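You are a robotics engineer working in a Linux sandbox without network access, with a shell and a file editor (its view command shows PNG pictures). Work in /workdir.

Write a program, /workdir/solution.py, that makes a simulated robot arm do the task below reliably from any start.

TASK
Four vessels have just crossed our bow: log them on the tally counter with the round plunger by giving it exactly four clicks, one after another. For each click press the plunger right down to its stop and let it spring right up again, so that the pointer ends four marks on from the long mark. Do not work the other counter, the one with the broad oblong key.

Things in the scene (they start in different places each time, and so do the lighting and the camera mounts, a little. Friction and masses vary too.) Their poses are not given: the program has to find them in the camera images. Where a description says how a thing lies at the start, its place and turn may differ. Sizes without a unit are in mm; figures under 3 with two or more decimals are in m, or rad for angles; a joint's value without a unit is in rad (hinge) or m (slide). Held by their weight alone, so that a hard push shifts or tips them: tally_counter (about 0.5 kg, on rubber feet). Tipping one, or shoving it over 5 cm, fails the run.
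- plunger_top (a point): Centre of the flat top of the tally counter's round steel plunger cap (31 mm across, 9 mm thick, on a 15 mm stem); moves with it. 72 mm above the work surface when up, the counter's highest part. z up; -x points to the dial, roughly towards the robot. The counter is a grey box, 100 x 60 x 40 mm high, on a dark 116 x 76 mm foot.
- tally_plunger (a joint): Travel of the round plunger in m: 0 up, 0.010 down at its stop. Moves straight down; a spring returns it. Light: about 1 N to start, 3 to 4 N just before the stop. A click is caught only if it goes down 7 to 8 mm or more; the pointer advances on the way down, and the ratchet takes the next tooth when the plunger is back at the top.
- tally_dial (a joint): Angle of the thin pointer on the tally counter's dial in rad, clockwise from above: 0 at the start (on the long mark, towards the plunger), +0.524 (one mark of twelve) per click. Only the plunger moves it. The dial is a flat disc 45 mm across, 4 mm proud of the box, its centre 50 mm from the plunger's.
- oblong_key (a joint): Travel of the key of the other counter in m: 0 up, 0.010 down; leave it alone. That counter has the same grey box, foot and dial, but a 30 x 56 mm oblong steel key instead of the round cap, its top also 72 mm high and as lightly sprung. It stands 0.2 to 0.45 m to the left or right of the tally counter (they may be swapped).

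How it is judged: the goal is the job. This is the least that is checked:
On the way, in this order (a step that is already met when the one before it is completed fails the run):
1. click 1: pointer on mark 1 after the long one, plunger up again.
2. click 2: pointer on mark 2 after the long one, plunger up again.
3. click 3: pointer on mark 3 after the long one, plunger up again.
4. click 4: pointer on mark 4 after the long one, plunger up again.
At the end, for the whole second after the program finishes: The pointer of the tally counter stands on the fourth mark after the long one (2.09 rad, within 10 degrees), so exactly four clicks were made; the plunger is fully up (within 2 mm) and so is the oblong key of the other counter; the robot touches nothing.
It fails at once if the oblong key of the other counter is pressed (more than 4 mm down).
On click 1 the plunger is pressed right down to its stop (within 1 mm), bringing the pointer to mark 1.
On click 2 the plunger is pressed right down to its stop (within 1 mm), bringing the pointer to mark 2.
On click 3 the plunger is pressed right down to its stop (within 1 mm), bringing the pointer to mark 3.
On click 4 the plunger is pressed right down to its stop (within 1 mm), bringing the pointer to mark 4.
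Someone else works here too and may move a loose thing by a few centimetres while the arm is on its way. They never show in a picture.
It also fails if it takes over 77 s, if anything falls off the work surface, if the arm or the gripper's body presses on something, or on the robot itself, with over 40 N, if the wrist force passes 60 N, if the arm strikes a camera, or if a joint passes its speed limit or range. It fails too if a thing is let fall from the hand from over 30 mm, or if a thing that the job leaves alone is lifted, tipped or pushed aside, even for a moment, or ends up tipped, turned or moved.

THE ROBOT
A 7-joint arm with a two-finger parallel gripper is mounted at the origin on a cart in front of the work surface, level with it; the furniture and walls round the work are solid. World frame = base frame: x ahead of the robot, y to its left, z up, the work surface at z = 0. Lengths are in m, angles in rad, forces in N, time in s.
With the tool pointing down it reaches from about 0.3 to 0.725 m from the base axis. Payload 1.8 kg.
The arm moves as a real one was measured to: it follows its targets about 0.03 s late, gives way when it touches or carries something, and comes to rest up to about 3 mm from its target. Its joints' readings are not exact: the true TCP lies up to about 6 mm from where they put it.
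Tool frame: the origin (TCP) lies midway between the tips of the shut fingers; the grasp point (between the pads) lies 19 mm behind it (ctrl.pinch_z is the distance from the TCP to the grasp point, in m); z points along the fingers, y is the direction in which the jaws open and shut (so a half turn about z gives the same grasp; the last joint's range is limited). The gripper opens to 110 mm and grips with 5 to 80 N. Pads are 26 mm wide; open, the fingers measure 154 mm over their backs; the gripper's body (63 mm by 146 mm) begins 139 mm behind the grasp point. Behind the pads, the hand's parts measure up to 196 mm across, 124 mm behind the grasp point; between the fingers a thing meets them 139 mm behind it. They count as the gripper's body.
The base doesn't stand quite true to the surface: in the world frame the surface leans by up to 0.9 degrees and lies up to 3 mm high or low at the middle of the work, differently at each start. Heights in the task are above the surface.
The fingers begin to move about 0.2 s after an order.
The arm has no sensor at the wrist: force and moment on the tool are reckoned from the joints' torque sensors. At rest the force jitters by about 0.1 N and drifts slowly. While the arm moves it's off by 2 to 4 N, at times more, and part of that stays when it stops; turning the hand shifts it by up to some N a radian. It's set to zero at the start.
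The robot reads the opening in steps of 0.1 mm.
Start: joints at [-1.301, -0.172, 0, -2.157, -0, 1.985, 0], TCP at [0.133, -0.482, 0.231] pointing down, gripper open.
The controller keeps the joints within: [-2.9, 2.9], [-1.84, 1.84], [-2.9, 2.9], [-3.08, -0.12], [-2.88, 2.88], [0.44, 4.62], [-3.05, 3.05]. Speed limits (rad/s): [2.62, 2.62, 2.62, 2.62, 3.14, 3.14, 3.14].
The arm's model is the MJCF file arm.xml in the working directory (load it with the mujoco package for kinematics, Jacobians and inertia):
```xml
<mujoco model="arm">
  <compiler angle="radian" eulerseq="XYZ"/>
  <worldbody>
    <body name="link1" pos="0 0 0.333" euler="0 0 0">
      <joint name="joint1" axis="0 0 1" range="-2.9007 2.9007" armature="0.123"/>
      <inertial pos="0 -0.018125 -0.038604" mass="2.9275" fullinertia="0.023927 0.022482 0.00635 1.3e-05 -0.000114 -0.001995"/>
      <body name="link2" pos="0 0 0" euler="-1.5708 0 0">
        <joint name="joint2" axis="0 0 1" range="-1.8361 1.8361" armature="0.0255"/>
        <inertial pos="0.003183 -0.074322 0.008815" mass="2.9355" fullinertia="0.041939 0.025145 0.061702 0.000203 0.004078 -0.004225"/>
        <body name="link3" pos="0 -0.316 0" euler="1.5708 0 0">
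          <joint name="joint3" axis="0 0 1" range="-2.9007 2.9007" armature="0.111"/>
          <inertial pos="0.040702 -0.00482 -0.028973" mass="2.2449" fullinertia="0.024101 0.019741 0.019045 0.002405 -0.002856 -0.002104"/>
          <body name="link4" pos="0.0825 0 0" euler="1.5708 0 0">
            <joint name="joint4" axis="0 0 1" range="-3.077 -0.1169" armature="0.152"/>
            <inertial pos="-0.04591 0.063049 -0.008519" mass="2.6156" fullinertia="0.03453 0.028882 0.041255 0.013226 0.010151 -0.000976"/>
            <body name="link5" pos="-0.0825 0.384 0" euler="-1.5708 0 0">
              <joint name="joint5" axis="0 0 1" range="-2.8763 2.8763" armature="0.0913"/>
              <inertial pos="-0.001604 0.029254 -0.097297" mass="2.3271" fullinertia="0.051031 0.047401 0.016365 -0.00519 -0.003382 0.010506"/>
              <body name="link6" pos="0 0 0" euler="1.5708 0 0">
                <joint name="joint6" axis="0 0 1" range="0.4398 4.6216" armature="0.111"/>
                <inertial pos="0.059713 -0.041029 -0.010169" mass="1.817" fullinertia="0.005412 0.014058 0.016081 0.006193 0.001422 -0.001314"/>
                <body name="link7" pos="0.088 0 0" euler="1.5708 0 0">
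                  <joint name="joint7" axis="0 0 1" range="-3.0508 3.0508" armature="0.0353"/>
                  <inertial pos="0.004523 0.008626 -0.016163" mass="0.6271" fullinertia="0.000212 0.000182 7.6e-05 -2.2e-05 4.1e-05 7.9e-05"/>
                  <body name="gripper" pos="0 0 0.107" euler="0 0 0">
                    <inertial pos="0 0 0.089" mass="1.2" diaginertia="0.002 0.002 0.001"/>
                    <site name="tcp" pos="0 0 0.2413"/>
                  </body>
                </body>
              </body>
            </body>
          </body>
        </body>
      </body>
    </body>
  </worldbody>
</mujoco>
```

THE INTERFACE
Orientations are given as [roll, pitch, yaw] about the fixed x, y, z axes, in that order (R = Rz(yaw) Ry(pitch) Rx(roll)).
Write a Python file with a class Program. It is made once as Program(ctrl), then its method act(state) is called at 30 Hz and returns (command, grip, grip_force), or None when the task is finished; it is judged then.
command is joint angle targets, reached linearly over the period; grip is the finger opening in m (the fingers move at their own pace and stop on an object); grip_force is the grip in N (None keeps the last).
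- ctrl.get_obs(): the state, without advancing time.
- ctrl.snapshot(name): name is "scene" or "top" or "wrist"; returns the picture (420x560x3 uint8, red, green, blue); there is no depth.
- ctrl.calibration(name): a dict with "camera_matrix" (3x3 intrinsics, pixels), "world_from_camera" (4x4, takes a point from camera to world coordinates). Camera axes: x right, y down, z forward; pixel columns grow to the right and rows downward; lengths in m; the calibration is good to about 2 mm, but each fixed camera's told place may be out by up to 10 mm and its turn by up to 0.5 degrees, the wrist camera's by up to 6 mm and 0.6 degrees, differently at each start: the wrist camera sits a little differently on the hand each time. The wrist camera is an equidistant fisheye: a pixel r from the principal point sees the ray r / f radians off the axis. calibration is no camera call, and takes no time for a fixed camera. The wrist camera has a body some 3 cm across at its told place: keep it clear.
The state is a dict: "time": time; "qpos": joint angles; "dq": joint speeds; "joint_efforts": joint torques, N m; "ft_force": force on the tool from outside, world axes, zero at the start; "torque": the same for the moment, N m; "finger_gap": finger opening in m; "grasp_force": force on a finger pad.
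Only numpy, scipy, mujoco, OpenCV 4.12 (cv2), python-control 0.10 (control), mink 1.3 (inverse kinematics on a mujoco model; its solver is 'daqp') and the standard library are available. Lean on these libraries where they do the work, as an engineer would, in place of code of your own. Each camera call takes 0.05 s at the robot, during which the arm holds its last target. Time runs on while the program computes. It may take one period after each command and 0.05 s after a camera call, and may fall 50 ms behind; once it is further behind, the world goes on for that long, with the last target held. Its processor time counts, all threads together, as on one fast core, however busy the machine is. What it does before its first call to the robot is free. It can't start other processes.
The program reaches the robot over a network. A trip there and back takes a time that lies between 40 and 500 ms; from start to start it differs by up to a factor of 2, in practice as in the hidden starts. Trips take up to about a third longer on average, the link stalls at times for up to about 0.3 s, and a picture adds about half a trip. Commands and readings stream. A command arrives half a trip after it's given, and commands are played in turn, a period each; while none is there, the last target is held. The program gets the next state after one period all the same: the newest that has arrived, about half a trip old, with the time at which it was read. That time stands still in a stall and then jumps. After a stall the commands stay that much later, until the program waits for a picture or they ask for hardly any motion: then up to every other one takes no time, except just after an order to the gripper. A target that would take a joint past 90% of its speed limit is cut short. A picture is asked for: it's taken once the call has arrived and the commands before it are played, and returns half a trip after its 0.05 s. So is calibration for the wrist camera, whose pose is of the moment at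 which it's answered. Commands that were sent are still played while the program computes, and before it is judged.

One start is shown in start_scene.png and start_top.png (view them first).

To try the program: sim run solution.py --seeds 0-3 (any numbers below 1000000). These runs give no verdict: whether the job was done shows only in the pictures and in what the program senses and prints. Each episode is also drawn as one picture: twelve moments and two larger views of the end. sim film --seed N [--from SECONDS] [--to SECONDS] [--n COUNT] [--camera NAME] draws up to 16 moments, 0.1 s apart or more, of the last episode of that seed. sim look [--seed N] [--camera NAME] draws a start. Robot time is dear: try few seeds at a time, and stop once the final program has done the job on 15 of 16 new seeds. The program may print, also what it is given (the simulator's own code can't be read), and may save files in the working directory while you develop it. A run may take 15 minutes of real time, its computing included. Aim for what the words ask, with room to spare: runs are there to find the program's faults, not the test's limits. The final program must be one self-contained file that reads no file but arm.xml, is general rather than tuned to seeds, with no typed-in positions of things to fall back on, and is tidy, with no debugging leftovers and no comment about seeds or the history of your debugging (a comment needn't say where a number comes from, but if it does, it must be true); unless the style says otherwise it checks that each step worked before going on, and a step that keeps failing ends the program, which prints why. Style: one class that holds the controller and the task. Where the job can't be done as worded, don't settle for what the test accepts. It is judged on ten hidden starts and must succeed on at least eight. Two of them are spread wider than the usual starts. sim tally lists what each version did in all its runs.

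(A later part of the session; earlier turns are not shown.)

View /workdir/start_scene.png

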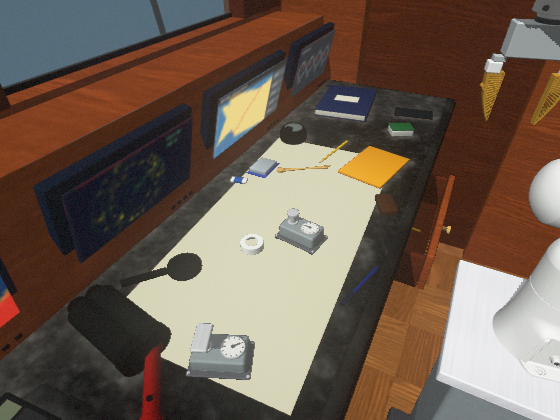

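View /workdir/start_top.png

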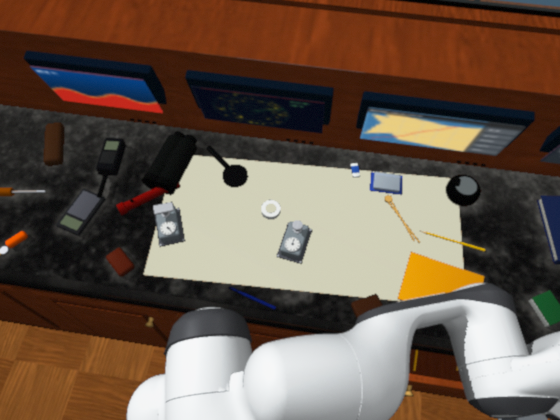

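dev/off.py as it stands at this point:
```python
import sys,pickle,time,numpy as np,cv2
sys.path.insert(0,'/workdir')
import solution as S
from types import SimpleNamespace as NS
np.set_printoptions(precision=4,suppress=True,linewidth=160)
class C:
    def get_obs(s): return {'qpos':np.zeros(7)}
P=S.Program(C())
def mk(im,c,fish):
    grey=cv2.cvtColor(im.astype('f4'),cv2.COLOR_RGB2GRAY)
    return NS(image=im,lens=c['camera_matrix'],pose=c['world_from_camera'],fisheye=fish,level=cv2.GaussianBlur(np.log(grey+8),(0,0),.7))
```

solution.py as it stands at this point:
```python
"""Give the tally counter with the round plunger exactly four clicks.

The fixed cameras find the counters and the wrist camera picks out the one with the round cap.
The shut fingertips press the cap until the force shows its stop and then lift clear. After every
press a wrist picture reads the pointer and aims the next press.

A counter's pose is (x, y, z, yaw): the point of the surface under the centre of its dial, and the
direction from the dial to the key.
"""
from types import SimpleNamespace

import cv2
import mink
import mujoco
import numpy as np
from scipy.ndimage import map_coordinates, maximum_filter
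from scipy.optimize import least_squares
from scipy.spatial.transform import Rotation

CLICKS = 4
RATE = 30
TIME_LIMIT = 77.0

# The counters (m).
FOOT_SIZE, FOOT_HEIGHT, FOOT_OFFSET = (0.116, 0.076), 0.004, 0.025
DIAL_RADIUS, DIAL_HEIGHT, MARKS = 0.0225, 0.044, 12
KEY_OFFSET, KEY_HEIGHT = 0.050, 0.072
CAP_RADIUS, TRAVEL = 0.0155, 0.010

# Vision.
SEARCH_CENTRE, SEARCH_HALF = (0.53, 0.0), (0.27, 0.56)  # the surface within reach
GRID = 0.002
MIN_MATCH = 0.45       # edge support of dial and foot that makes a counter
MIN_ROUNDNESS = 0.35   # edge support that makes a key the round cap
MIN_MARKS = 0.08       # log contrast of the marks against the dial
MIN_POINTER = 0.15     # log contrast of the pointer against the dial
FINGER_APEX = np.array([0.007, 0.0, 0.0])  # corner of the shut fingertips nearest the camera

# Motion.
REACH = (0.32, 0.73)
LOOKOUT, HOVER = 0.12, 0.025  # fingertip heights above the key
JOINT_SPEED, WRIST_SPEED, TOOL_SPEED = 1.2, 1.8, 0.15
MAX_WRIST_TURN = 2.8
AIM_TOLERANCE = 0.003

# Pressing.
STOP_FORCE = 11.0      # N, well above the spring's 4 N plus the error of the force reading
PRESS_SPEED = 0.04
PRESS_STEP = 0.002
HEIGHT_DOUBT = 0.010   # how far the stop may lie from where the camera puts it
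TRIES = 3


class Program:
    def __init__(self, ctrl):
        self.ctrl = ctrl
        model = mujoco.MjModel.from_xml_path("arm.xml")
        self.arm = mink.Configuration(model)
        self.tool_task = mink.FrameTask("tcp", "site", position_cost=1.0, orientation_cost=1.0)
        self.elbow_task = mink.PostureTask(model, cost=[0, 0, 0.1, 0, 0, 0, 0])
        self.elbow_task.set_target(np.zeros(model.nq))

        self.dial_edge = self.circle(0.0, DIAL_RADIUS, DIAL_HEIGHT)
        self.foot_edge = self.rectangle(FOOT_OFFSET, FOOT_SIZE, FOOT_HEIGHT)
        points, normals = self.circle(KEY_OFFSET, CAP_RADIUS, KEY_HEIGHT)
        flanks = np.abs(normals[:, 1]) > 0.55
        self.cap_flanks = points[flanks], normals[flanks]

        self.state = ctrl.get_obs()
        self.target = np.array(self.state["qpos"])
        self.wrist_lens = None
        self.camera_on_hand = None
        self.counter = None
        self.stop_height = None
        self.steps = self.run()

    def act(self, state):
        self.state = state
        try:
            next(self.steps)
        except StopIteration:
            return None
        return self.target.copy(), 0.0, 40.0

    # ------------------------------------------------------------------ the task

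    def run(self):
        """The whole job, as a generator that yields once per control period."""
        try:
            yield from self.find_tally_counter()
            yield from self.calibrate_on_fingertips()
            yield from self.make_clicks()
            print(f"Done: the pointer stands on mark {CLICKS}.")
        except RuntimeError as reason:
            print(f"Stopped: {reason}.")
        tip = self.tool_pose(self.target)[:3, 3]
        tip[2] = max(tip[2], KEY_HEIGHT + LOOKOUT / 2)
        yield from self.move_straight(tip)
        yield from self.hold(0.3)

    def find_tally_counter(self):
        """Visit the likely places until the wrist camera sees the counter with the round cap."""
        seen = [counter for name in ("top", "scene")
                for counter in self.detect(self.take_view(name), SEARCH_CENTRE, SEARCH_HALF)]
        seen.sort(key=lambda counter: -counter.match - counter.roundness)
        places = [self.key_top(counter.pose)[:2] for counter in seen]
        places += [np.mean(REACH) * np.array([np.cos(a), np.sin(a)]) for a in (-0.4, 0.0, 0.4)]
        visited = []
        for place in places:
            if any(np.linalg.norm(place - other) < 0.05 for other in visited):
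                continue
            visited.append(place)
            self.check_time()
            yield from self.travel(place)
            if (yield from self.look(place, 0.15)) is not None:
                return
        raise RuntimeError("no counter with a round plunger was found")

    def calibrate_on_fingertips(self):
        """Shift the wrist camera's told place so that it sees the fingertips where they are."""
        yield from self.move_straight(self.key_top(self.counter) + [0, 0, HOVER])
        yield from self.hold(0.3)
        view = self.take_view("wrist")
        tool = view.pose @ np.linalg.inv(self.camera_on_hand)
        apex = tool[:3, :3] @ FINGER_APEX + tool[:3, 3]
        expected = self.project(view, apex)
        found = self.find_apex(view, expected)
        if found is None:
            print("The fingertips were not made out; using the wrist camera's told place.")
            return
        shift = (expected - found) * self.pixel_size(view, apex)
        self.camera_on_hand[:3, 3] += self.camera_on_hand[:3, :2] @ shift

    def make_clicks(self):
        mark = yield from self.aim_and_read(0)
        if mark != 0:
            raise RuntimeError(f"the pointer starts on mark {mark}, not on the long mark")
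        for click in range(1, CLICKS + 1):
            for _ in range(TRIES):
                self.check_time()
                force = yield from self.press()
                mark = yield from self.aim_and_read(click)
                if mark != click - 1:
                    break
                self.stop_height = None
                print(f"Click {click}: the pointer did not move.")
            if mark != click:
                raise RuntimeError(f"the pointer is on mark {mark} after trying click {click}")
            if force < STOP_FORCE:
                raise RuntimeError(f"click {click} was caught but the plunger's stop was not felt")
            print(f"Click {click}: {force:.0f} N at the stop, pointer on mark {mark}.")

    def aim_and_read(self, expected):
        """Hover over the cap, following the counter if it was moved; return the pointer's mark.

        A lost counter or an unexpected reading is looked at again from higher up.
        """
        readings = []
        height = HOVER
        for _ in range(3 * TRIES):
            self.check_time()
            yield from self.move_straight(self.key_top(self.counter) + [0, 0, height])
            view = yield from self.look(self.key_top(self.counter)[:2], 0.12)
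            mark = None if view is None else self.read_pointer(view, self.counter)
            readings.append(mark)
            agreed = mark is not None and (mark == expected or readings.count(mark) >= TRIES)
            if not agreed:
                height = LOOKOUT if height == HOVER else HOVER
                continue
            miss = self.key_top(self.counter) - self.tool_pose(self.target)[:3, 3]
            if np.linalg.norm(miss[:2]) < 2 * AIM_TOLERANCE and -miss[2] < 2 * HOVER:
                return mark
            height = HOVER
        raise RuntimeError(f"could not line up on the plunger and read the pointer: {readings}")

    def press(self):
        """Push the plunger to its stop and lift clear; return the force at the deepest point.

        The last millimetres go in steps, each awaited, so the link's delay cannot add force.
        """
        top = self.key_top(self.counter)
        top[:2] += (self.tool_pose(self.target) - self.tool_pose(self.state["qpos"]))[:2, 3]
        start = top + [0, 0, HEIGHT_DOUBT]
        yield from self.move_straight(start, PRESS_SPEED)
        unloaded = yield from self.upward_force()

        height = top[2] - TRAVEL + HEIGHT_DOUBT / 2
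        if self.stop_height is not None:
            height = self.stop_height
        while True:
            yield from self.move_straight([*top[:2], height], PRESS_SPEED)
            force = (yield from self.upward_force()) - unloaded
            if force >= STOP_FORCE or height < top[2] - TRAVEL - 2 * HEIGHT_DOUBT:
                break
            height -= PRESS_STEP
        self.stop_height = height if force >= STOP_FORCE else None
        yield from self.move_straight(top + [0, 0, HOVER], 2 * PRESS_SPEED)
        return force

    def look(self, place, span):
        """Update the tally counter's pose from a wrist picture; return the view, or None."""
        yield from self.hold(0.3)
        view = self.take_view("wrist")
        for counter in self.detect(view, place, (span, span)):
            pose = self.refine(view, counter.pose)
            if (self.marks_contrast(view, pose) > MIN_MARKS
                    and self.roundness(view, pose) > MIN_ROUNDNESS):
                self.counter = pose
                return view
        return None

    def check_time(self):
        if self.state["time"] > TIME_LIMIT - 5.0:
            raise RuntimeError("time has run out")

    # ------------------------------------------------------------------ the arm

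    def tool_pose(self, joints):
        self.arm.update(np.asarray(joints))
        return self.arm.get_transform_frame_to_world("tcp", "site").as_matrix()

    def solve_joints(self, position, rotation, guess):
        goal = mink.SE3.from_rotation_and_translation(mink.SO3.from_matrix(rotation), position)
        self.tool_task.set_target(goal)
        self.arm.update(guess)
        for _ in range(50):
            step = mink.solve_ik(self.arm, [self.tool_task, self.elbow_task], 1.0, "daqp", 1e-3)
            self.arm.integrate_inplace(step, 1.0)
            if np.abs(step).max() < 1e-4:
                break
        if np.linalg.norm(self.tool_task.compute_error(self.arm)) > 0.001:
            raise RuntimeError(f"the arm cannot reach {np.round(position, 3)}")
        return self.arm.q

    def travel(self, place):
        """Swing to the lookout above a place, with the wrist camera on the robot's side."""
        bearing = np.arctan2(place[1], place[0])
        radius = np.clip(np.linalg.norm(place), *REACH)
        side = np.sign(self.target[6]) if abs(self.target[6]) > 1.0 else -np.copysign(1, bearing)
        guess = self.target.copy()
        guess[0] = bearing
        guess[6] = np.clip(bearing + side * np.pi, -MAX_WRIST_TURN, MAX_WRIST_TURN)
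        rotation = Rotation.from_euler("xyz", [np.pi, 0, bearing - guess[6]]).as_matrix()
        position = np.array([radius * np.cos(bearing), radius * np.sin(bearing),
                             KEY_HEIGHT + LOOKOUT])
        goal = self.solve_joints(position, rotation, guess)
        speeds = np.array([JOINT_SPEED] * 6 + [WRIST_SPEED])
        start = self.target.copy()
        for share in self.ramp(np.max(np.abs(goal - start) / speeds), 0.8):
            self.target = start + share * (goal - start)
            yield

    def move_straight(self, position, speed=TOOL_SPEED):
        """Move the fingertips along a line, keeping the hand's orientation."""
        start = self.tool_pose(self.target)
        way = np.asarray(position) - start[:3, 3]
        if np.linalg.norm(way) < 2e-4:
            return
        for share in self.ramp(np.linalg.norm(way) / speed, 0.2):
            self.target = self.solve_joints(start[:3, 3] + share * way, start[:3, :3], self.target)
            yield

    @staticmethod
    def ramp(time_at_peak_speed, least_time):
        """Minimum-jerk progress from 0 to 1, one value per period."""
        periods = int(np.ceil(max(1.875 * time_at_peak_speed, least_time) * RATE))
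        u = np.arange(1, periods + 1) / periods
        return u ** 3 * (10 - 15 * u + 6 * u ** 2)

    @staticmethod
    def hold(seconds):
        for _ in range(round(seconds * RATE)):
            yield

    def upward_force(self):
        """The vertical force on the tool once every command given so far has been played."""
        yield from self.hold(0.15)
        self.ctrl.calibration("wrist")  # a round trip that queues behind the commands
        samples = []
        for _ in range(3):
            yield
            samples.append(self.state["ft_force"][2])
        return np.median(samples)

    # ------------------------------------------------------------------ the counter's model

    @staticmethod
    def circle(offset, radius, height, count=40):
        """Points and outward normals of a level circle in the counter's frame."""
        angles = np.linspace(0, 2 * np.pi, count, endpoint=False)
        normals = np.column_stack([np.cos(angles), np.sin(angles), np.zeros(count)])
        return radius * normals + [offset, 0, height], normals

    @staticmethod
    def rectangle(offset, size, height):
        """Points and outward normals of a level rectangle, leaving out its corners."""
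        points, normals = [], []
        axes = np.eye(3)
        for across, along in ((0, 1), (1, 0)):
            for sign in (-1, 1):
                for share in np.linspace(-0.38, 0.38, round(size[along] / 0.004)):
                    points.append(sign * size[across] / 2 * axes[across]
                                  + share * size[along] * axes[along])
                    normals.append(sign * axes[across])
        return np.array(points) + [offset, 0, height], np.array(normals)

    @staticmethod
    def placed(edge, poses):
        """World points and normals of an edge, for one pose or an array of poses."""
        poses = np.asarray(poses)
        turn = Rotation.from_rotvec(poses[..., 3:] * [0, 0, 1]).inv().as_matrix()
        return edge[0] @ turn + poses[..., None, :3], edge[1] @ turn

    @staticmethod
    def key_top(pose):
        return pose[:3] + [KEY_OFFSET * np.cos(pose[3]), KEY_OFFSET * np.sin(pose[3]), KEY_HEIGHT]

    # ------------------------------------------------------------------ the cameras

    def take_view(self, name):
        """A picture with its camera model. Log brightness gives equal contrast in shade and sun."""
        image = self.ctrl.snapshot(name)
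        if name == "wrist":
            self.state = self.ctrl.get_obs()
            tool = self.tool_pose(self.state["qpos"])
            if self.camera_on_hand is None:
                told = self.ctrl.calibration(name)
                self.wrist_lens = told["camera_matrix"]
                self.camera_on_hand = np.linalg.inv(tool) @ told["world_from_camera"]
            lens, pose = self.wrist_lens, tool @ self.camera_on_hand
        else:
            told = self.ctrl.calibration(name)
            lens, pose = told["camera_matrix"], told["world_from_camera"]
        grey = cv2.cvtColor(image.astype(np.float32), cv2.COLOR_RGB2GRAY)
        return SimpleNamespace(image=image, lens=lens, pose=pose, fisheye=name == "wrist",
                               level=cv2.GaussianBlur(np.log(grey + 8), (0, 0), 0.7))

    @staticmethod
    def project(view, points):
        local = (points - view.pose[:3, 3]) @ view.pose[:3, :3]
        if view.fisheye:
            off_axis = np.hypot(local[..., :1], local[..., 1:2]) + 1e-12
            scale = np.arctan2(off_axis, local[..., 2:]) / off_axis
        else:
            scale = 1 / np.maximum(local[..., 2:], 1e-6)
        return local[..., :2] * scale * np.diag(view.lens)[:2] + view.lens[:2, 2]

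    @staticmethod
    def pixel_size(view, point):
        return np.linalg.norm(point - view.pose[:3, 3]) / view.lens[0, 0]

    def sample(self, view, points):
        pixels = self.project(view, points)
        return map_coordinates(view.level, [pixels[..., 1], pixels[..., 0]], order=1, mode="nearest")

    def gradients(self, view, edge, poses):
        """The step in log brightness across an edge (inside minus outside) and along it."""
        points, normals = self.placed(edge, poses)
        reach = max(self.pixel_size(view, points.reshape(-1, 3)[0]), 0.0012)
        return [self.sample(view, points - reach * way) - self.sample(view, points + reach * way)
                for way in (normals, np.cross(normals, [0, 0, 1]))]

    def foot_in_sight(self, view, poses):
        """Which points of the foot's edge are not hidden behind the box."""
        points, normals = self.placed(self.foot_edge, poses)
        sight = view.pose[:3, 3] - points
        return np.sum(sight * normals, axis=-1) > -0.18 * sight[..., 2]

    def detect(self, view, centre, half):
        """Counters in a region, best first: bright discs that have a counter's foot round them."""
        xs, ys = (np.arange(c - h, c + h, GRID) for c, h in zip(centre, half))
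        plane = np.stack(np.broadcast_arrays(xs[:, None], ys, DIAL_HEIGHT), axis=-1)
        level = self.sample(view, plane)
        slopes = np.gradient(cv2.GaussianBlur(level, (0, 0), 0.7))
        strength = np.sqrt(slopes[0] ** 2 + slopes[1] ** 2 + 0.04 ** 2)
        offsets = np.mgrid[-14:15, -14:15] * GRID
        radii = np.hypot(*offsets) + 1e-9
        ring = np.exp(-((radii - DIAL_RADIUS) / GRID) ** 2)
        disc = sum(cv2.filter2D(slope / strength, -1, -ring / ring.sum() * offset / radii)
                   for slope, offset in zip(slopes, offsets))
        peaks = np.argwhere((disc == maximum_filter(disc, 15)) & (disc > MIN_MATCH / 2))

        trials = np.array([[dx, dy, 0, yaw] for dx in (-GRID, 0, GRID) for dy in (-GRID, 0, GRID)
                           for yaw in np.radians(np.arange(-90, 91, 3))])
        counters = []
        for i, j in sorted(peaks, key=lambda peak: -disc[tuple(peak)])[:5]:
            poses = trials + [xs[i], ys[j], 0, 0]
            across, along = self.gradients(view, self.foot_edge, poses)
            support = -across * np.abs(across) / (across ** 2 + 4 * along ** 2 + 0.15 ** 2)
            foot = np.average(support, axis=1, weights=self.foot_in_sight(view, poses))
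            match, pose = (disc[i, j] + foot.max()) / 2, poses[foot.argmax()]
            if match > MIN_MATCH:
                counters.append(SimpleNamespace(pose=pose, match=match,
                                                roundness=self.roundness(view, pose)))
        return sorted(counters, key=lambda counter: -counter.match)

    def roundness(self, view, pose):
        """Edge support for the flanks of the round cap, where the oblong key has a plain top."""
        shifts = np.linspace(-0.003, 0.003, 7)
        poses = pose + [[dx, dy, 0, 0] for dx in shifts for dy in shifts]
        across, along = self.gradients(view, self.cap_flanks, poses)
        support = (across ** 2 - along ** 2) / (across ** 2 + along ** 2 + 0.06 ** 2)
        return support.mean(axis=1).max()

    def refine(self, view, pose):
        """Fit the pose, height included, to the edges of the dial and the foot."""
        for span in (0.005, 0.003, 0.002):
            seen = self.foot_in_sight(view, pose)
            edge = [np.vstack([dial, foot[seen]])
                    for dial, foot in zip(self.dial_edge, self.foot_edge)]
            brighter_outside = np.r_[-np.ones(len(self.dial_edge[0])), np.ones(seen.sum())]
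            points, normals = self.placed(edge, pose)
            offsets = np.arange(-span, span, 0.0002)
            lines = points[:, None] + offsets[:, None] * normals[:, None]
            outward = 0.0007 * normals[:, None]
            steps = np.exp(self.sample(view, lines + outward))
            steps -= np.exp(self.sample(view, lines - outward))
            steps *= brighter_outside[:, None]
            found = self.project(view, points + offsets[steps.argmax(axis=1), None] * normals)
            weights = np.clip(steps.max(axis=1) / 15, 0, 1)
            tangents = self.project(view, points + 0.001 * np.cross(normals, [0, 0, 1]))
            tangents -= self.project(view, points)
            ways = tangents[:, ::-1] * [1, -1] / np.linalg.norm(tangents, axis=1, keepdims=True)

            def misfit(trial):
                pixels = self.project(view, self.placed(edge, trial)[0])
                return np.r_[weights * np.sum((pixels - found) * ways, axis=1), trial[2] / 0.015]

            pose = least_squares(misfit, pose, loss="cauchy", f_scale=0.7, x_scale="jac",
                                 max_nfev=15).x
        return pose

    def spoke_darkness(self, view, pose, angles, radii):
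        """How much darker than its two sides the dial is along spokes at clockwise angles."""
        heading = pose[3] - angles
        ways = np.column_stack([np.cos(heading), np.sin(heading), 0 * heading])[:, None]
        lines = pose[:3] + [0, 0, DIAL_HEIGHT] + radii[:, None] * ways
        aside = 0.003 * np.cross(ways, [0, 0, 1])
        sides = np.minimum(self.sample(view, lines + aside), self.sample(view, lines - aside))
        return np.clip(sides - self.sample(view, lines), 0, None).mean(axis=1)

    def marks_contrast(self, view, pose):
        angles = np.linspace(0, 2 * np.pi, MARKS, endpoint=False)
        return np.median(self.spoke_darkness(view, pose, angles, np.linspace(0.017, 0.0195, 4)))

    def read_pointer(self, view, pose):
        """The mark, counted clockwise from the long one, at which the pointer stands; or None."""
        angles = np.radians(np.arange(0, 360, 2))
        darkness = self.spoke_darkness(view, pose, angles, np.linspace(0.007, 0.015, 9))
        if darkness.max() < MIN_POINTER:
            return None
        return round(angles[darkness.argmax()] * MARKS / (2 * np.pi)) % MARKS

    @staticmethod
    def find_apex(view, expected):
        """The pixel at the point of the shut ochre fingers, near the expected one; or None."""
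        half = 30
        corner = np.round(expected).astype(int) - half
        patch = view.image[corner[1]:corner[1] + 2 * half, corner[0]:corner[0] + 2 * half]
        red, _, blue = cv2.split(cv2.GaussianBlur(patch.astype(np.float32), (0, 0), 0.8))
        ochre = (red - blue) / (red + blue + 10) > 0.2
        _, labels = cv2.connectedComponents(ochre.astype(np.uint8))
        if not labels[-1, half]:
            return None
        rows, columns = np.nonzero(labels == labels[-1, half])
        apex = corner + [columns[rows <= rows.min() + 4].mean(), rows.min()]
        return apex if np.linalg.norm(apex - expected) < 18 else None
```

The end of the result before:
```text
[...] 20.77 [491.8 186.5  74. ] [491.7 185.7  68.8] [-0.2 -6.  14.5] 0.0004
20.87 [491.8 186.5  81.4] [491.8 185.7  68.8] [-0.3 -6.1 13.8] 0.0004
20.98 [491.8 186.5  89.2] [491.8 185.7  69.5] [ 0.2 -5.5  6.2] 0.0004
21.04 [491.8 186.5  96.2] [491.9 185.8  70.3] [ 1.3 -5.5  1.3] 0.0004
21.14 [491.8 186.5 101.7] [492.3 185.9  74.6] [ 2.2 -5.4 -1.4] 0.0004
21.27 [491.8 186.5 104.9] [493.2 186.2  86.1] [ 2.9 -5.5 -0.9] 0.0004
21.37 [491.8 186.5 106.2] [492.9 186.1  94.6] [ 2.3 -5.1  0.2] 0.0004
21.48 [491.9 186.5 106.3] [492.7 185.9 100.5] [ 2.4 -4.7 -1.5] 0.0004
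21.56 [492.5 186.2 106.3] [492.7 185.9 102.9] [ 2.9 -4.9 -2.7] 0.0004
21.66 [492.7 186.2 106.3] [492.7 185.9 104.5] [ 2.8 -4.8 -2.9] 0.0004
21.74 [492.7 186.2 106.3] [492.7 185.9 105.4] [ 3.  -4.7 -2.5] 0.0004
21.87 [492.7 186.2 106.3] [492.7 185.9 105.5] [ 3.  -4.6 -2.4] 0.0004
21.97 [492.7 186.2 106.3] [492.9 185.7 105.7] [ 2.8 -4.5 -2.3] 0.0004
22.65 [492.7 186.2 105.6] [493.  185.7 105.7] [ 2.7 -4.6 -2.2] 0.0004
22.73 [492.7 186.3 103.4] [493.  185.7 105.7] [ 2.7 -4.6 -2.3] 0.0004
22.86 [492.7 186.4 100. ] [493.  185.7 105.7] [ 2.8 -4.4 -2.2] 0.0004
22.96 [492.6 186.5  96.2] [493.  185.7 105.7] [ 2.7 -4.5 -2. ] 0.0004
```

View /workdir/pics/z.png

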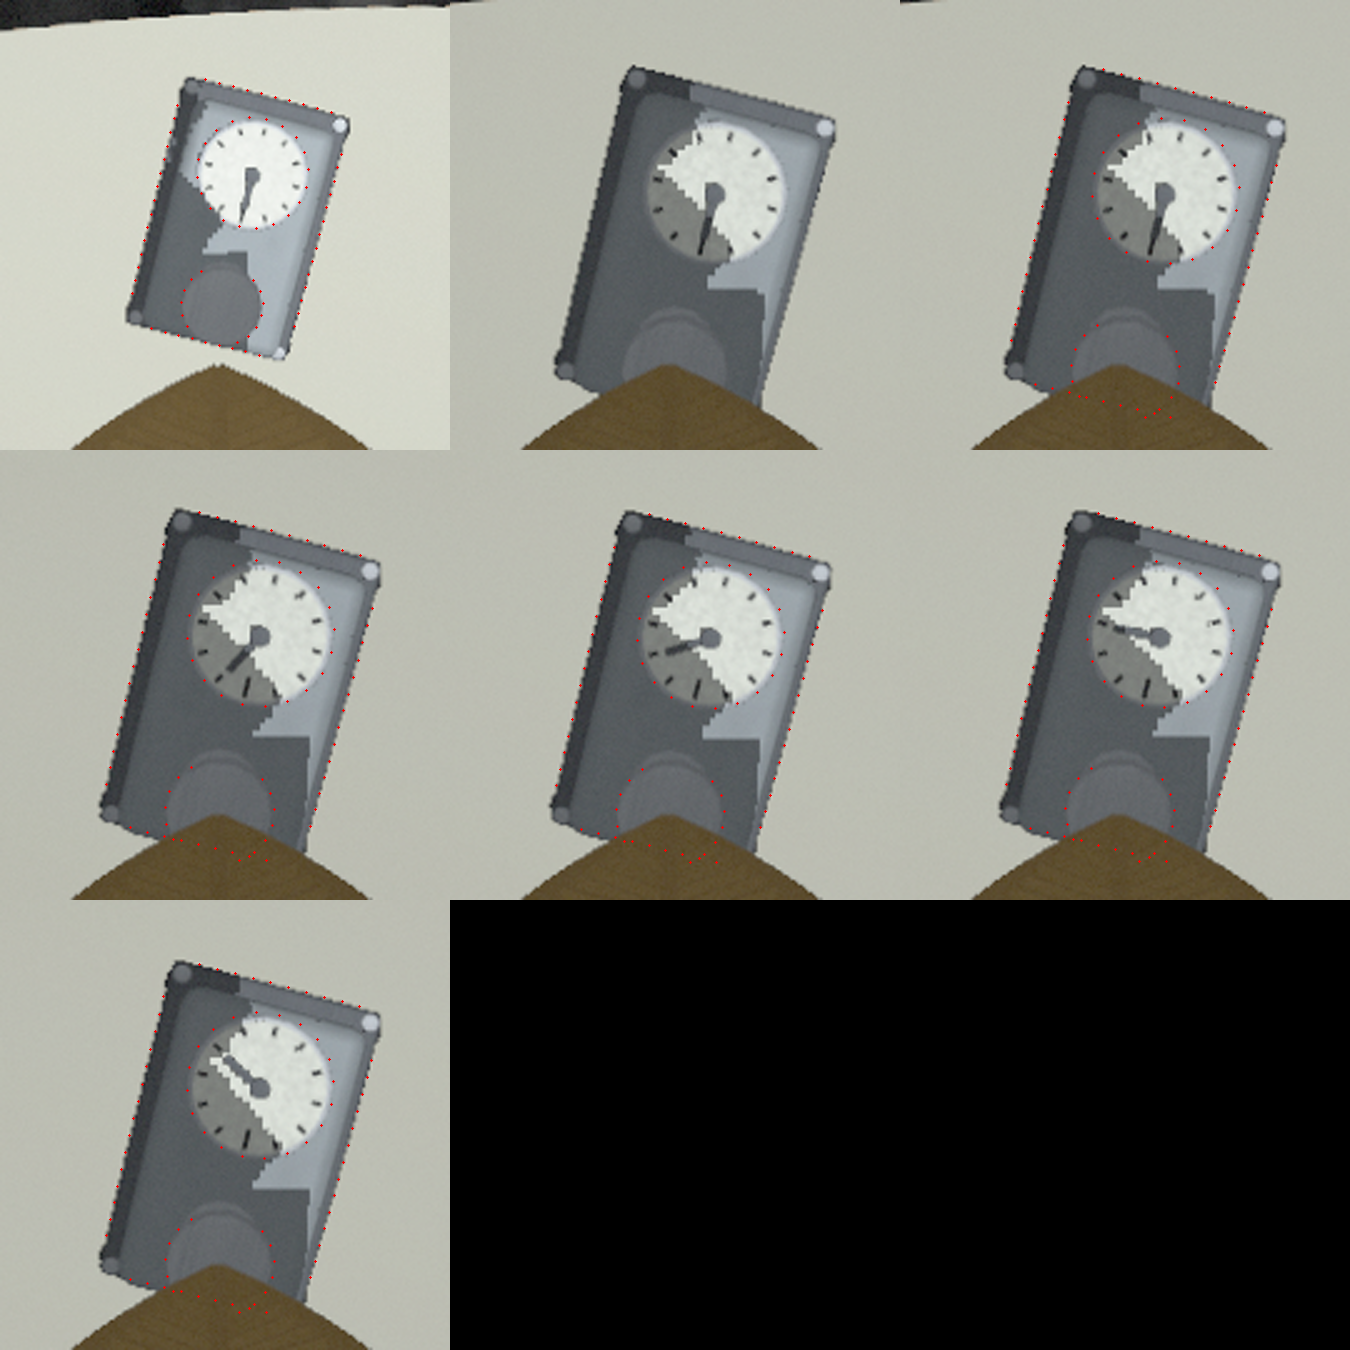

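```bash
cd /workdir; python - <<'E'
s=open('solution.py').read()
def rep(a,b):
    global s
    assert s.count(a)==1,a
    s=s.replace(a,b)
rep('''    def foot_in_sight(self, view, poses):
        """Which points of the foot's edge are not hidden behind the box."""
        points, normals = self.placed(self.foot_edge, poses)
        sight = view.pose[:3, 3] - points
        return np.sum(sight * normals, axis=-1) > -0.18 * sight[..., 2]
''','''    def apex_pixel(self, view):
        apex = np.linalg.solve(self.camera_on_hand, [*FINGER_APEX, 1.0])
        return self.project(view, (view.pose @ apex)[:3])

    def clear_of_fingers(self, view, points):
        """Which points lie outside the wedge that the shut fingers cover in a wrist picture."""
        if not view.wrist:
            return np.ones(points.shape[:-1], bool)
        offsets = self.project(view, points) - self.apex_pixel(view)
        return offsets[..., 1] < 0.5 * np.abs(offsets[..., 0]) - 4

    def foot_in_sight(self, view, poses):
        """Which points of the foot's edge are hidden by neither the box nor the fingers."""
        points, normals = self.placed(self.foot_edge, poses)
        sight = view.pose[:3, 3] - points
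        in_front = np.sum(sight * normals, axis=-1) > -0.18 * sight[..., 2]
        return in_front & self.clear_of_fingers(view, points)

    @staticmethod
    def mean_support(support, seen):
        """The mean over the seen points of each edge; an edge mostly hidden counts for less."""
        return np.sum(support * seen, axis=-1) / np.maximum(seen.sum(axis=-1), seen.shape[-1] / 3)
''')
rep("foot = np.average(support, axis=1, weights=self.foot_in_sight(view, poses))","foot = self.mean_support(support, self.foot_in_sight(view, poses))")
rep('''        return support.mean(axis=1).max()
''','''        seen = self.clear_of_fingers(view, self.placed(self.cap_flanks, poses)[0])
        return self.mean_support(support, seen).max()
''')
rep('fisheye=name == "wrist"','wrist=name == "wrist"')
rep('if view.fisheye:','if view.wrist:  # equidistant fisheye')
rep('''        tool = view.pose @ np.linalg.inv(self.camera_on_hand)
        apex = tool[:3, :3] @ FINGER_APEX + tool[:3, 3]
        expected = self.project(view, apex)
''','''        expected = self.apex_pixel(view)
''')
rep('''        shift = (expected - found) * self.pixel_size(view, apex)
''','''        distance = np.linalg.norm(FINGER_APEX - self.camera_on_hand[:3, 3])
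        shift = (expected - found) * distance / view.lens[0, 0]
''')
rep('''    @staticmethod
    def pixel_size(view, point):
        return np.linalg.norm(point - view.pose[:3, 3]) / view.lens[0, 0]

''','')
rep('''        reach = max(self.pixel_size(view, points.reshape(-1, 3)[0]), 0.0012)
''','''        pixel = np.linalg.norm(points - view.pose[:3, 3], axis=-1).mean() / view.lens[0, 0]
        reach = max(pixel, 0.0012)
''')
rep("AIM_TOLERANCE = 0.003","AIM_TOLERANCE = 0.006  # a larger correction is followed by another look")
rep("2 * AIM_TOLERANCE","AIM_TOLERANCE")
rep("PRESS_STEP = 0.002","PRESS_STEP = 0.003")
rep("STOP_FORCE = 11.0","STOP_FORCE = 12.0")
rep("HOVER = 0.12, 0.025","HOVER = 0.12, 0.03")
rep("height = top[2] - TRAVEL + HEIGHT_DOUBT / 2","height = top[2] - TRAVEL")
open('solution.py','w').write(s)
E
sed -i 's/fisheye=fish/wrist=fish/' dev/off.py; python dev/mk.py; sim run dev/rec.py --seeds 1-4
```

```text
seed 1: ran (21.66 s, 1.0 s of it while the program computed)
  peaks (forces smoothed over 0.04 s; joint_speed as a share of its limit): {'wrist_N': 8.56, 'joint_speed': 0.57}
  printed:
      t=5.2 look: none
      t=7.8 look: none
      t=10.5 look: none
      t=13.8 look: none
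      t=15.6 look: none
      t=17.7 look: none
      t=19.6 look: none
    Stopped: no counter with a round plunger was found.
      saved 3
       
seed 2: ran (37.48 s, 1.0 s of it while the program computed)
  peaks (forces smoothed over 0.04 s; joint_speed as a share of its limit): {'wrist_N': 17.13, 'joint_speed': 0.6}
  printed:
      t=5.2 look [0.5969 0.1134 0.0748] -0.352 round 0.80 marks 0.24 0
      cam [ 0.0731  0.0017 -0.2211] shift [-0.0009 -0.0005 -0.0002]
      t=8.7 look [0.5975 0.1133 0.0752] -0.352 round 0.68 marks 0.30 0
      t=16.0 look [0.5975 0.1133 0.0753] -0.352 round 0.67 marks 0.27 1
    Click 1: 14 N at the stop, pointer on mark 1.
      t=21.9 look [0.5974 0.1133 0.0753] -0.352 round 0.74 marks 0.26 2
    Click 2: 12 N at the stop, pointer on mark 2.
      t=28.8 look [0.5974 0.1133 0.0754] -0.354 round 0.70 marks 0.25 3
    Click 3: 15 N at the stop, pointer on mark 3.
      t=35.0 look [0.5975 0.1133 0.0754] -0.353 round 0.74 marks 0.28 4
    Click 4: 15 N at the stop, pointer on mark 4.
    Done: the pointer stands on mark 4.
      saved 6
       [85.2/84.7:-0.5] [65.2/66.8:4.2] [62.2/66.1:9.4] [59.2/65.7:13.7] [85.3/84.7:-0.5] [59.2/65.8:11.9] [85.3/85.3:1.7] [59.2/65.8:11.7] [56.2/65.3:16.8] [85.4/85.5:1.0] [56.2/65.3:16.5]
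seed 3: ran (33.55 s, 0.94 s of it while the program computed)
  peaks (forces smoothed over 0.04 s; joint_speed as a share of its limit): {'wrist_N': 17.57, 'joint_speed': 0.6}
  printed:
      t=5.0 look [0.4647 0.1244 0.0632] -0.524 round 0.81 marks 0.18 0
      cam [ 0.0731  0.0017 -0.2211] shift [-0.0046  0.0011 -0.001 ]
      t=8.6 look [0.4688 0.1268 0.0663] -0.525 round 0.79 marks 0.27 0
      t=14.6 look [0.4686 0.1267 0.0657] -0.525 round 0.84 marks 0.23 1
    Click 1: 16 N at the stop, pointer on mark 1.
      t=20.1 look [0.4687 0.1267 0.0659] -0.525 round 0.81 marks 0.28 2
    Click 2: 16 N at the stop, pointer on mark 2.
      t=25.6 look [0.4686 0.1267 0.0655] -0.525 round 0.84 marks 0.26 3
    Click 3: 16 N at the stop, pointer on mark 3.
      t=31.0 look [0.4686 0.1268 0.066 ] -0.525 round 0.81 marks 0.24 4
    Click 4: 16 N at the stop, pointer on mark 4.
    Done: the pointer stands on mark 4.
      saved 4
       [76.3/76.2:0.2] [56.3/61.5:9.4] [53.3/61.0:15.8] [75.7/76.0:-0.2] [53.3/61.1:16.0] [75.9/76.1:0.2] [53.3/61.1:15.9] [75.5/75.7:-0.2] [53.3/61.1:15.7]
seed 4: ran (33.3 s, 0.94 s of it while the program computed)
  peaks (forces smoothed over 0.04 s; joint_speed as a share of its limit): {'wrist_N': 16.56, 'joint_speed': 0.57}
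  printed:
      t=4.6 look [ 0.6041 -0.1783  0.0733] 0.097 round 0.37 marks 0.16 0
      cam [ 0.0731  0.0017 -0.2211] shift [-0.0065  0.0009 -0.0015]
      t=7.6 look [ 0.6102 -0.1761  0.0747] 0.099 round 0.67 marks 0.18 0
      t=8.6 look [ 0.6101 -0.1761  0.0748] 0.099 round 0.64 marks 0.14 0
      t=14.3 look [ 0.6101 -0.1762  0.0748] 0.098 round 0.61 marks 0.16 1
    Click 1: 12 N at the stop, pointer on mark 1.
      t=20.3 look [ 0.6101 -0.1761  0.0747] 0.099 round 0.64 marks 0.13 2
    Click 2: 16 N at the stop, pointer on mark 2.
      t=25.6 look [ 0.6101 -0.1762  0.0749] 0.098 round 0.61 marks 0.16 3
    Click 3: 15 N at the stop, pointer on mark 3.
      t=31.0 look [ 0.6101 -0.1761  0.0747] 0.098 round 0.65 marks 0.13 4
    Click 4: 16 N at the stop, pointer on mark 4.
    Done: the pointer stands on mark 4.
      saved 5
       [84.8/84.8:0.9] [64.8/68.4:9.1] [61.8/68.0:13.1] [84.8/84.8:1.8] [61.8/68.1:12.1] [58.8/67.6:17.4] [84.7/84.7:1.6] [58.8/67.7:16.9] [84.9/84.9:1.2] [58.8/67.7:16.7]
seed 1 drawn, picture: /workdir/pics/film_7_1.png
seed 2 drawn, picture: /workdir/pics/film_7_2.png
seed 3 drawn, picture: /workdir/pics/film_7_3.png
seed 4 drawn, picture: /workdir/pics/film_7_4.png
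4 run
```

```bash
cd /workdir; cat > dev/t2.py <<'E'
from off import *
for k in sys.argv[1:]:
  r=pickle.load(open(f'data/r{int(k):03d}.pkl','rb'));print('run',k)
  for w in r['views']:
    v=mk(w['im'],dict(camera_matrix=w['K'],world_from_camera=w['pose']),w['name']=='wrist')
    if not v.wrist:
        print(w['name'],[(c.pose[[0,1,3]].round(2).tolist(),round(float(c.match),2),round(float(c.roundness),2)) for c in P.detect(v,S.SEARCH_CENTRE,S.SEARCH_HALF)]);continue
    T=P.tool_pose(w['q']);P.camera_on_hand=np.linalg.inv(T)@w['pose']
    for c in P.detect(v,T[:2,3],(.15,.15)):
        q=P.refine(v,c.pose);print('  ',T[:3,3].round(2),c.pose,round(c.match,2),q,'round',round(P.roundness(v,q),2),P.read_pointer(v,q),'marks',round(P.marks_contrast(v,q),3))
E
python dev/t2.py 3 5; python -c "
import cv2,numpy as np,pickle
o=[]
for k,i in ((3,2),(3,3),(5,2),(5,4)):
    w=pickle.load(open(f'data/r{k:03d}.pkl','rb'))['views'][i]
    o.append(cv2.resize(w['im'][70:270,170:390,::-1],None,fx=3,fy=3,interpolation=cv2.INTER_CUBIC))
cv2.imwrite('pics/z.png',np.vstack([np.hstack(o[:2]),np.hstack(o[2:])]))"
```

View /workdir/pics/z.png

```text
run 3
top [([0.49, -0.25, 0.58], 0.9, 0.61), ([0.42, 0.13, 0.1], 0.88, -0.01), ([0.45, 0.45, -1.52], 0.58, 0.06), ([0.53, 0.46, -1.52], 0.49, 0.14), ([0.76, -0.54, -0.73], 0.47, 0.04)]
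scene [([0.44, 0.13, 0.16], 0.78, 0.05), ([0.76, -0.53, -1.26], 0.65, 0.14)]
   [ 0.53 -0.22  0.19] [ 0.5013 -0.2702  0.      0.576 ] 0.9 [ 0.5019 -0.2706  0.0014  0.5767] round 0.66 0 marks 0.07
   [0.47 0.14 0.19] [0.4434 0.115  0.     0.1571] 0.87 [0.4425 0.1157 0.0044 0.1422] round 0.18 5 marks 0.146
   [ 0.59 -0.43  0.19] [ 0.638  -0.5198  0.     -0.1571] 0.45 [ 0.6445 -0.5213 -0.0252 -0.1699] round 0.0 None marks 0.0
   [ 0.52 -0.    0.19] [0.4405 0.1118 0.     0.1571] 0.69 [0.4405 0.1134 0.0012 0.1386] round -0.03 5 marks 0.073
   [0.48 0.2  0.19] [0.4417 0.1201 0.     0.1571] 0.89 [0.4415 0.1207 0.001  0.1443] round 0.04 5 marks 0.141
run 5
top [([0.54, -0.18, 0.1], 0.82, 0.3), ([0.43, 0.15, 0.37], 0.78, 0.07), ([0.45, 0.43, -1.57], 0.57, 0.38), ([0.53, 0.44, -1.52], 0.46, 0.19)]
scene [([0.44, 0.15, 0.42], 0.69, 0.04)]
   [ 0.59 -0.17  0.19] [ 0.5551 -0.1823  0.      0.1047] 0.87 [ 0.5543 -0.1832  0.0015  0.0971] round 0.37 0 marks 0.163
   [ 0.6  -0.18  0.1 ] [ 0.5542 -0.1821  0.      0.1047] 0.88 [ 0.554  -0.1823  0.0013  0.0981] round 0.44 0 marks 0.164
   [ 0.6  -0.18  0.1 ] [ 0.5602 -0.1801  0.      0.1047] 0.87 [ 0.5604 -0.181   0.0027  0.0984] round 0.68 0 marks 0.177
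   [ 0.61 -0.18  0.1 ] [ 0.5608 -0.1801  0.      0.1047] 0.88 [ 0.5604 -0.181   0.0027  0.0994] round 0.64 0 marks 0.139
   [ 0.61 -0.18  0.1 ] [ 0.5605 -0.182   0.      0.1047] 0.88 [ 0.5604 -0.1811  0.0028  0.0973] round 0.61 1 marks 0.162
   [ 0.61 -0.18  0.1 ] [ 0.5607 -0.1801  0.      0.1047] 0.89 [ 0.5604 -0.1811  0.0027  0.0994] round 0.64 2 marks 0.129
   [ 0.61 -0.18  0.1 ] [ 0.5605 -0.1821  0.      0.1047] 0.88 [ 0.5604 -0.1811  0.003   0.0981] round 0.61 3 marks 0.155
   [ 0.61 -0.18  0.1 ] [ 0.5607 -0.1801  0.      0.1047] 0.88 [ 0.5604 -0.1811  0.0028  0.0991] round 0.65 4 marks 0.131
```

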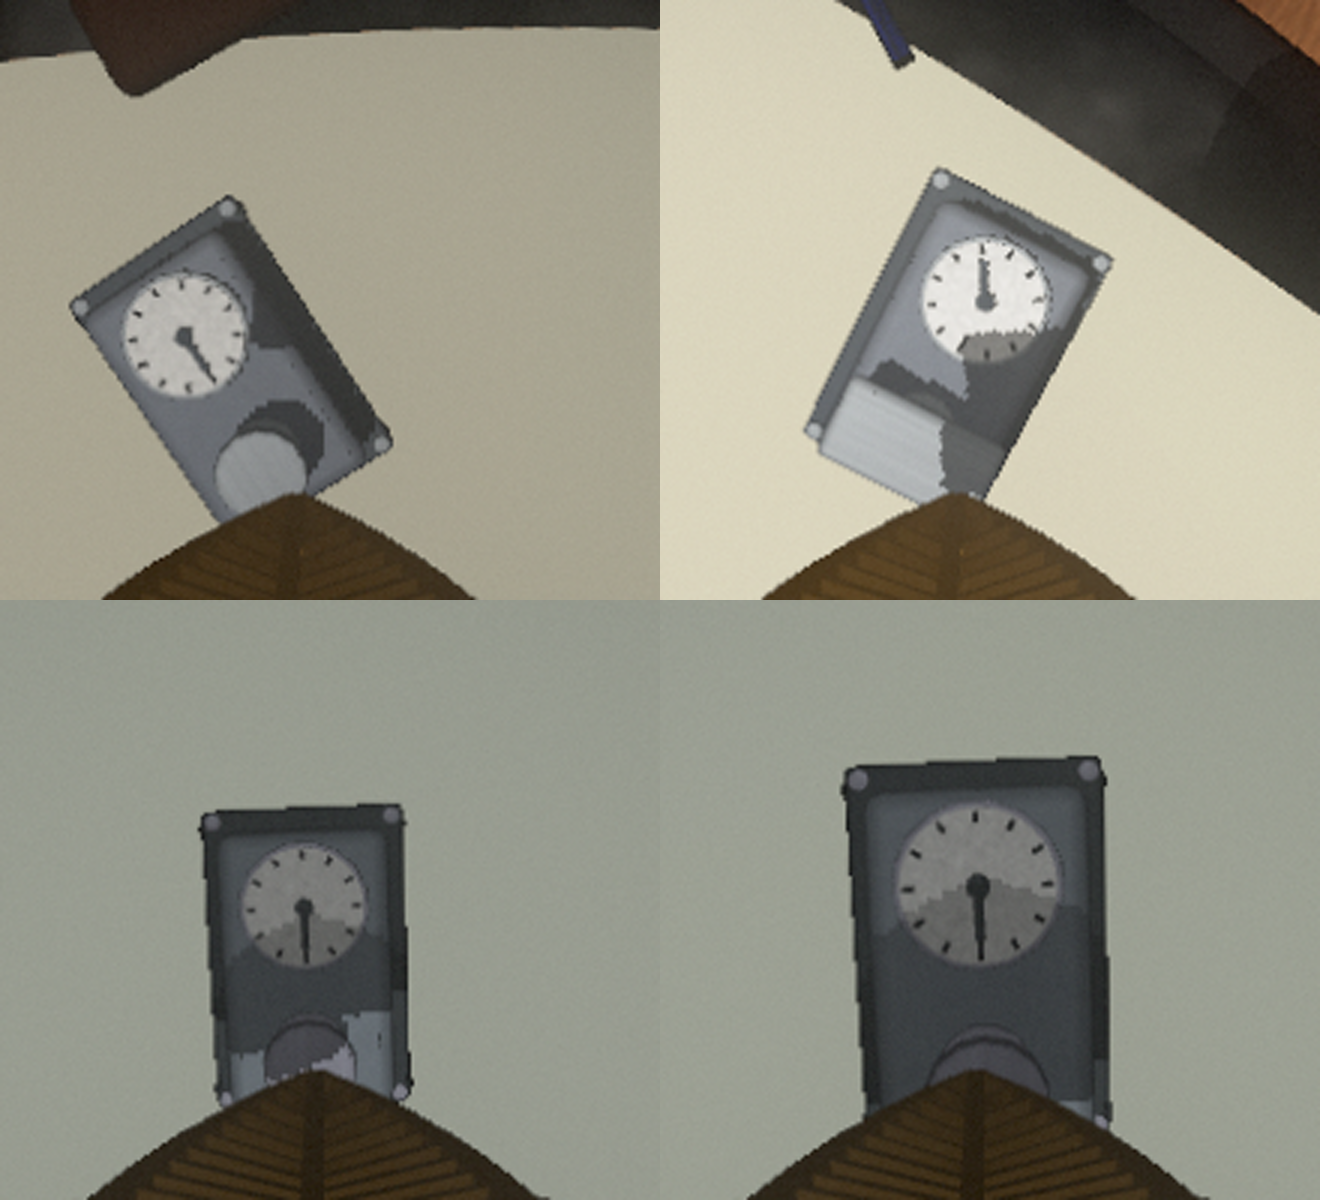

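```bash
cd /workdir; cat > dev/t3.py <<'E'
from off import *
import glob
from scipy.optimize import minimize
def lv(im,w):
    L=np.log(im.astype('f4')+8); return cv2.GaussianBlur(L@np.array(w,'f4'),(0,0),.7)
mixes=[(.3,.59,.11),(1,0,0),(.7,0,.3),(1.5,-.5,0),(1.2,-.7,.5),(2,-2,1)]
for f in sorted(glob.glob('data/r*.pkl')):
  r=pickle.load(open(f,'rb'));print(f)
  for w in [w for w in r['views'] if w['name']=='wrist'][:3]:
    v=mk(w['im'],dict(camera_matrix=w['K'],world_from_camera=w['pose']),True)
    T=P.tool_pose(w['q']);P.camera_on_hand=np.linalg.inv(T)@w['pose']
    for c in P.detect(v,T[:2,3],(.15,.35)):
        if c.match<.66: continue
        q=P.refine(v,c.pose)
        sh=np.arange(-.002,.0021,.00025)
        M=[(P.marks_contrast(v,q+[a*np.cos(q[3])-b*np.sin(q[3]),a*np.sin(q[3])+b*np.cos(q[3]),0,0]),a,b) for a in sh for b in sh]
        m=max(M)
        L=v.level;o=[]
        for mx in mixes: v.level=lv(w['im'],mx);o.append(P.roundness(v,q))
        v.level=L
        print('  z',T[2,3].round(2),'d',np.linalg.norm(q[:2]-T[:2,3]).round(2),'ptr',P.read_pointer(v,q),np.round(o,2),'marks %.2f best %.2f at %.2f %.2f'%(P.marks_contrast(v,q),m[0],m[1]*1e3,m[2]*1e3))
E
python dev/t3.py
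```

```text
data/r002.pkl
  z 0.19 d 0.05 ptr 0 [0.77 0.79 0.78 0.81 0.8  0.82] marks 0.24 best 0.34 at 1.00 0.00
  z 0.19 d 0.26 ptr 5 [0.04 0.04 0.04 0.04 0.04 0.05] marks 0.06 best 0.31 at 1.00 -1.50
  z 0.1 d 0.05 ptr 0 [0.66 0.75 0.68 0.73 0.7  0.69] marks 0.35 best 0.55 at 0.75 0.00
  z 0.1 d 0.26 ptr 5 [0.03 0.03 0.03 0.03 0.03 0.03] marks 0.03 best 0.46 at 0.75 -2.00
  z 0.1 d 0.05 ptr 0 [0.78 0.8  0.79 0.8  0.8  0.78] marks 0.35 best 0.55 at 0.75 0.00
  z 0.1 d 0.26 ptr 5 [0.03 0.03 0.03 0.03 0.04 0.04] marks 0.04 best 0.46 at 0.75 -2.00
data/r003.pkl
  z 0.19 d 0.05 ptr 0 [0.66 0.68 0.65 0.7  0.65 0.64] marks 0.07 best 0.34 at 1.75 -0.25
  z 0.19 d 0.34 ptr 5 [0.04 0.04 0.04 0.04 0.04 0.04] marks 0.01 best 0.23 at 1.25 1.75
  z 0.19 d 0.04 ptr 5 [0.18 0.19 0.19 0.19 0.19 0.2 ] marks 0.15 best 0.29 at 1.25 0.25
  z 0.19 d 0.19 ptr 0 [0.61 0.62 0.61 0.63 0.61 0.61] marks 0.02 best 0.23 at 1.75 1.00
data/r004.pkl
  z 0.19 d 0.05 ptr 0 [0.81 0.85 0.84 0.87 0.86 0.89] marks 0.18 best 0.30 at 0.75 0.25
  z 0.09 d 0.05 ptr 0 [0.5  0.65 0.52 0.64 0.58 0.6 ] marks 0.27 best 0.52 at 1.00 1.00
  z 0.09 d 0.05 ptr 0 [0.8  0.83 0.81 0.84 0.82 0.83] marks 0.27 best 0.50 at 1.00 0.75
data/r005.pkl
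  z 0.19 d 0.04 ptr 0 [0.37 0.37 0.36 0.35 0.36 0.3 ] marks 0.16 best 0.32 at 1.00 0.50
  z 0.1 d 0.05 ptr 0 [0.44 0.43 0.44 0.43 0.44 0.42] marks 0.16 best 0.52 at 1.25 0.50
  z 0.1 d 0.04 ptr 0 [0.68 0.72 0.66 0.75 0.69 0.69] marks 0.18 best 0.51 at 1.25 0.50
data/r006.pkl
  z 0.19 d 0.05 ptr 0 [0.81 0.84 0.83 0.86 0.85 0.87] marks 0.24 best 0.37 at 1.00 -0.50
  z 0.1 d 0.05 ptr 0 [0.66 0.67 0.64 0.77 0.66 0.75] marks 0.29 best 0.60 at 1.00 -0.50
  z 0.1 d 0.05 ptr 0 [0.68 0.73 0.71 0.78 0.74 0.83] marks 0.30 best 0.57 at 0.75 -0.50
```

```bash
cd /workdir; python - <<'E'
s=open('solution.py').read()
def rep(a,b):
    global s
    assert s.count(a)==1,a
    s=s.replace(a,b)
rep("0.004, 0.025","0.004, 0.024")
rep('''        grey = cv2.cvtColor(image.astype(np.float32), cv2.COLOR_RGB2GRAY)
''','''        red = image[..., 0].astype(np.float32)  # steel and dial stand out most from the box in red
''')
rep("np.log(grey + 8)","np.log(red + 8)")
open('solution.py','w').write(s)
E
sed -i "s/grey=cv2.cvtColor(im.astype('f4'),cv2.COLOR_RGB2GRAY)/grey=im[...,0].astype('f4')/" dev/off.py; python dev/t3.py; python dev/t2.py 2 3 4 5 6 | grep -E '^(top|scene|run)'
```

```text
data/r002.pkl
  z 0.19 d 0.05 ptr 0 [0.77 0.8  0.79 0.81 0.8  0.82] marks 0.34 best 0.34 at -0.25 0.00
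  z 0.19 d 0.26 ptr 5 [0.04 0.04 0.04 0.04 0.04 0.05] marks 0.09 best 0.32 at 0.00 -1.50
  z 0.1 d 0.05 ptr 0 [0.66 0.77 0.67 0.74 0.7  0.68] marks 0.51 best 0.54 at -0.25 0.00
  z 0.1 d 0.26 ptr 5 [0.05 0.05 0.05 0.04 0.04 0.04] marks 0.05 best 0.43 at 0.00 -2.00
  z 0.1 d 0.05 ptr 0 [0.78 0.8  0.79 0.81 0.8  0.79] marks 0.51 best 0.55 at -0.50 0.00
  z 0.1 d 0.26 ptr 5 [0.04 0.04 0.04 0.04 0.04 0.04] marks 0.05 best 0.43 at 0.00 -2.00
data/r003.pkl
  z 0.19 d 0.05 ptr 0 [0.67 0.69 0.67 0.71 0.67 0.65] marks 0.17 best 0.33 at 1.25 -0.75
  z 0.19 d 0.34 ptr 5 [0.05 0.05 0.05 0.04 0.05 0.05] marks 0.01 best 0.23 at 0.75 2.00
  z 0.19 d 0.04 ptr 5 [0.21 0.19 0.2  0.2  0.2  0.19] marks 0.26 best 0.29 at 0.25 0.50
  z 0.19 d 0.19 ptr 0 [0.59 0.6  0.59 0.6  0.6  0.6 ] marks 0.06 best 0.23 at 1.00 1.25
data/r004.pkl
  z 0.19 d 0.05 ptr 0 [0.82 0.85 0.84 0.87 0.86 0.89] marks 0.23 best 0.30 at 0.00 0.50
  z 0.09 d 0.05 ptr 0 [0.49 0.68 0.51 0.65 0.54 0.55] marks 0.26 best 0.50 at 0.50 1.00
  z 0.09 d 0.05 ptr 0 [0.82 0.84 0.83 0.85 0.85 0.85] marks 0.27 best 0.49 at 0.25 1.00
data/r005.pkl
  z 0.19 d 0.03 ptr 0 [0.36 0.37 0.35 0.35 0.34 0.29] marks 0.30 best 0.33 at 0.25 0.50
  z 0.1 d 0.05 ptr 0 [0.42 0.42 0.41 0.41 0.43 0.43] marks 0.44 best 0.53 at 0.25 0.50
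  z 0.1 d 0.04 ptr 0 [0.68 0.75 0.7  0.78 0.72 0.73] marks 0.43 best 0.52 at 0.25 0.50
data/r006.pkl
  z 0.19 d 0.05 ptr 0 [0.77 0.83 0.81 0.86 0.85 0.88] marks 0.32 best 0.37 at 0.25 -0.75
  z 0.19 d 0.27 ptr 5 [0.02 0.03 0.02 0.03 0.03 0.04] marks 0.10 best 0.27 at 0.75 -1.75
  z 0.1 d 0.05 ptr 0 [0.64 0.73 0.68 0.82 0.74 0.78] marks 0.46 best 0.60 at 0.00 -0.50
  z 0.1 d 0.05 ptr 0 [0.7  0.82 0.78 0.86 0.84 0.89] marks 0.46 best 0.58 at 0.00 -0.50
run 2
top [([0.45, 0.2, -0.26], 0.91, 0.5), ([0.5, -0.08, 0.31], 0.89, 0.1), ([0.47, 0.44, -1.52], 0.62, -0.02), ([0.55, 0.45, -1.52], 0.55, 0.19), ([0.62, 0.37, -0.1], 0.5, 0.03)]
scene [([0.43, 0.19, -0.26], 0.83, 0.46), ([0.48, -0.08, 0.31], 0.72, 0.06), ([0.75, -0.53, -1.26], 0.52, 0.1)]
run 3
top [([0.49, -0.25, 0.58], 0.91, 0.62), ([0.43, 0.13, 0.1], 0.89, -0.02), ([0.45, 0.45, -1.52], 0.6, 0.05), ([0.53, 0.46, -1.57], 0.58, 0.04), ([0.59, 0.39, -0.16], 0.5, -0.02)]
scene [([0.44, 0.13, 0.16], 0.79, 0.06), ([0.76, -0.53, -1.26], 0.65, 0.19)]
run 4
top [([0.42, 0.14, -0.52], 0.88, 0.53), ([0.45, 0.43, -1.52], 0.6, -0.05), ([0.53, 0.44, -1.52], 0.57, 0.13), ([0.35, -0.17, 1.05], 0.46, -0.18)]
scene [([0.42, 0.16, -0.52], 0.8, 0.6), ([0.76, -0.53, -1.26], 0.67, 0.08), ([0.36, -0.15, 0.26], 0.59, 0.29)]
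run 5
top [([0.54, -0.18, 0.1], 0.85, 0.34), ([0.43, 0.15, 0.37], 0.83, 0.07), ([0.45, 0.43, -1.57], 0.59, -0.01), ([0.53, 0.44, -1.52], 0.54, 0.13)]
scene [([0.44, 0.15, 0.42], 0.71, 0.03)]
run 6
top [([0.58, -0.15, -0.37], 0.91, 0.01), ([0.55, 0.13, -0.37], 0.88, 0.54), ([0.47, 0.44, -1.52], 0.61, 0.04), ([0.37, 0.4, 0.0], 0.49, 0.1), ([0.55, 0.46, 1.47], 0.46, -0.01)]
scene [([0.53, 0.14, -0.37], 0.81, 0.4), ([0.56, -0.13, -0.37], 0.74, 0.05), ([0.75, -0.51, -1.2], 0.64, 0.14)]
```

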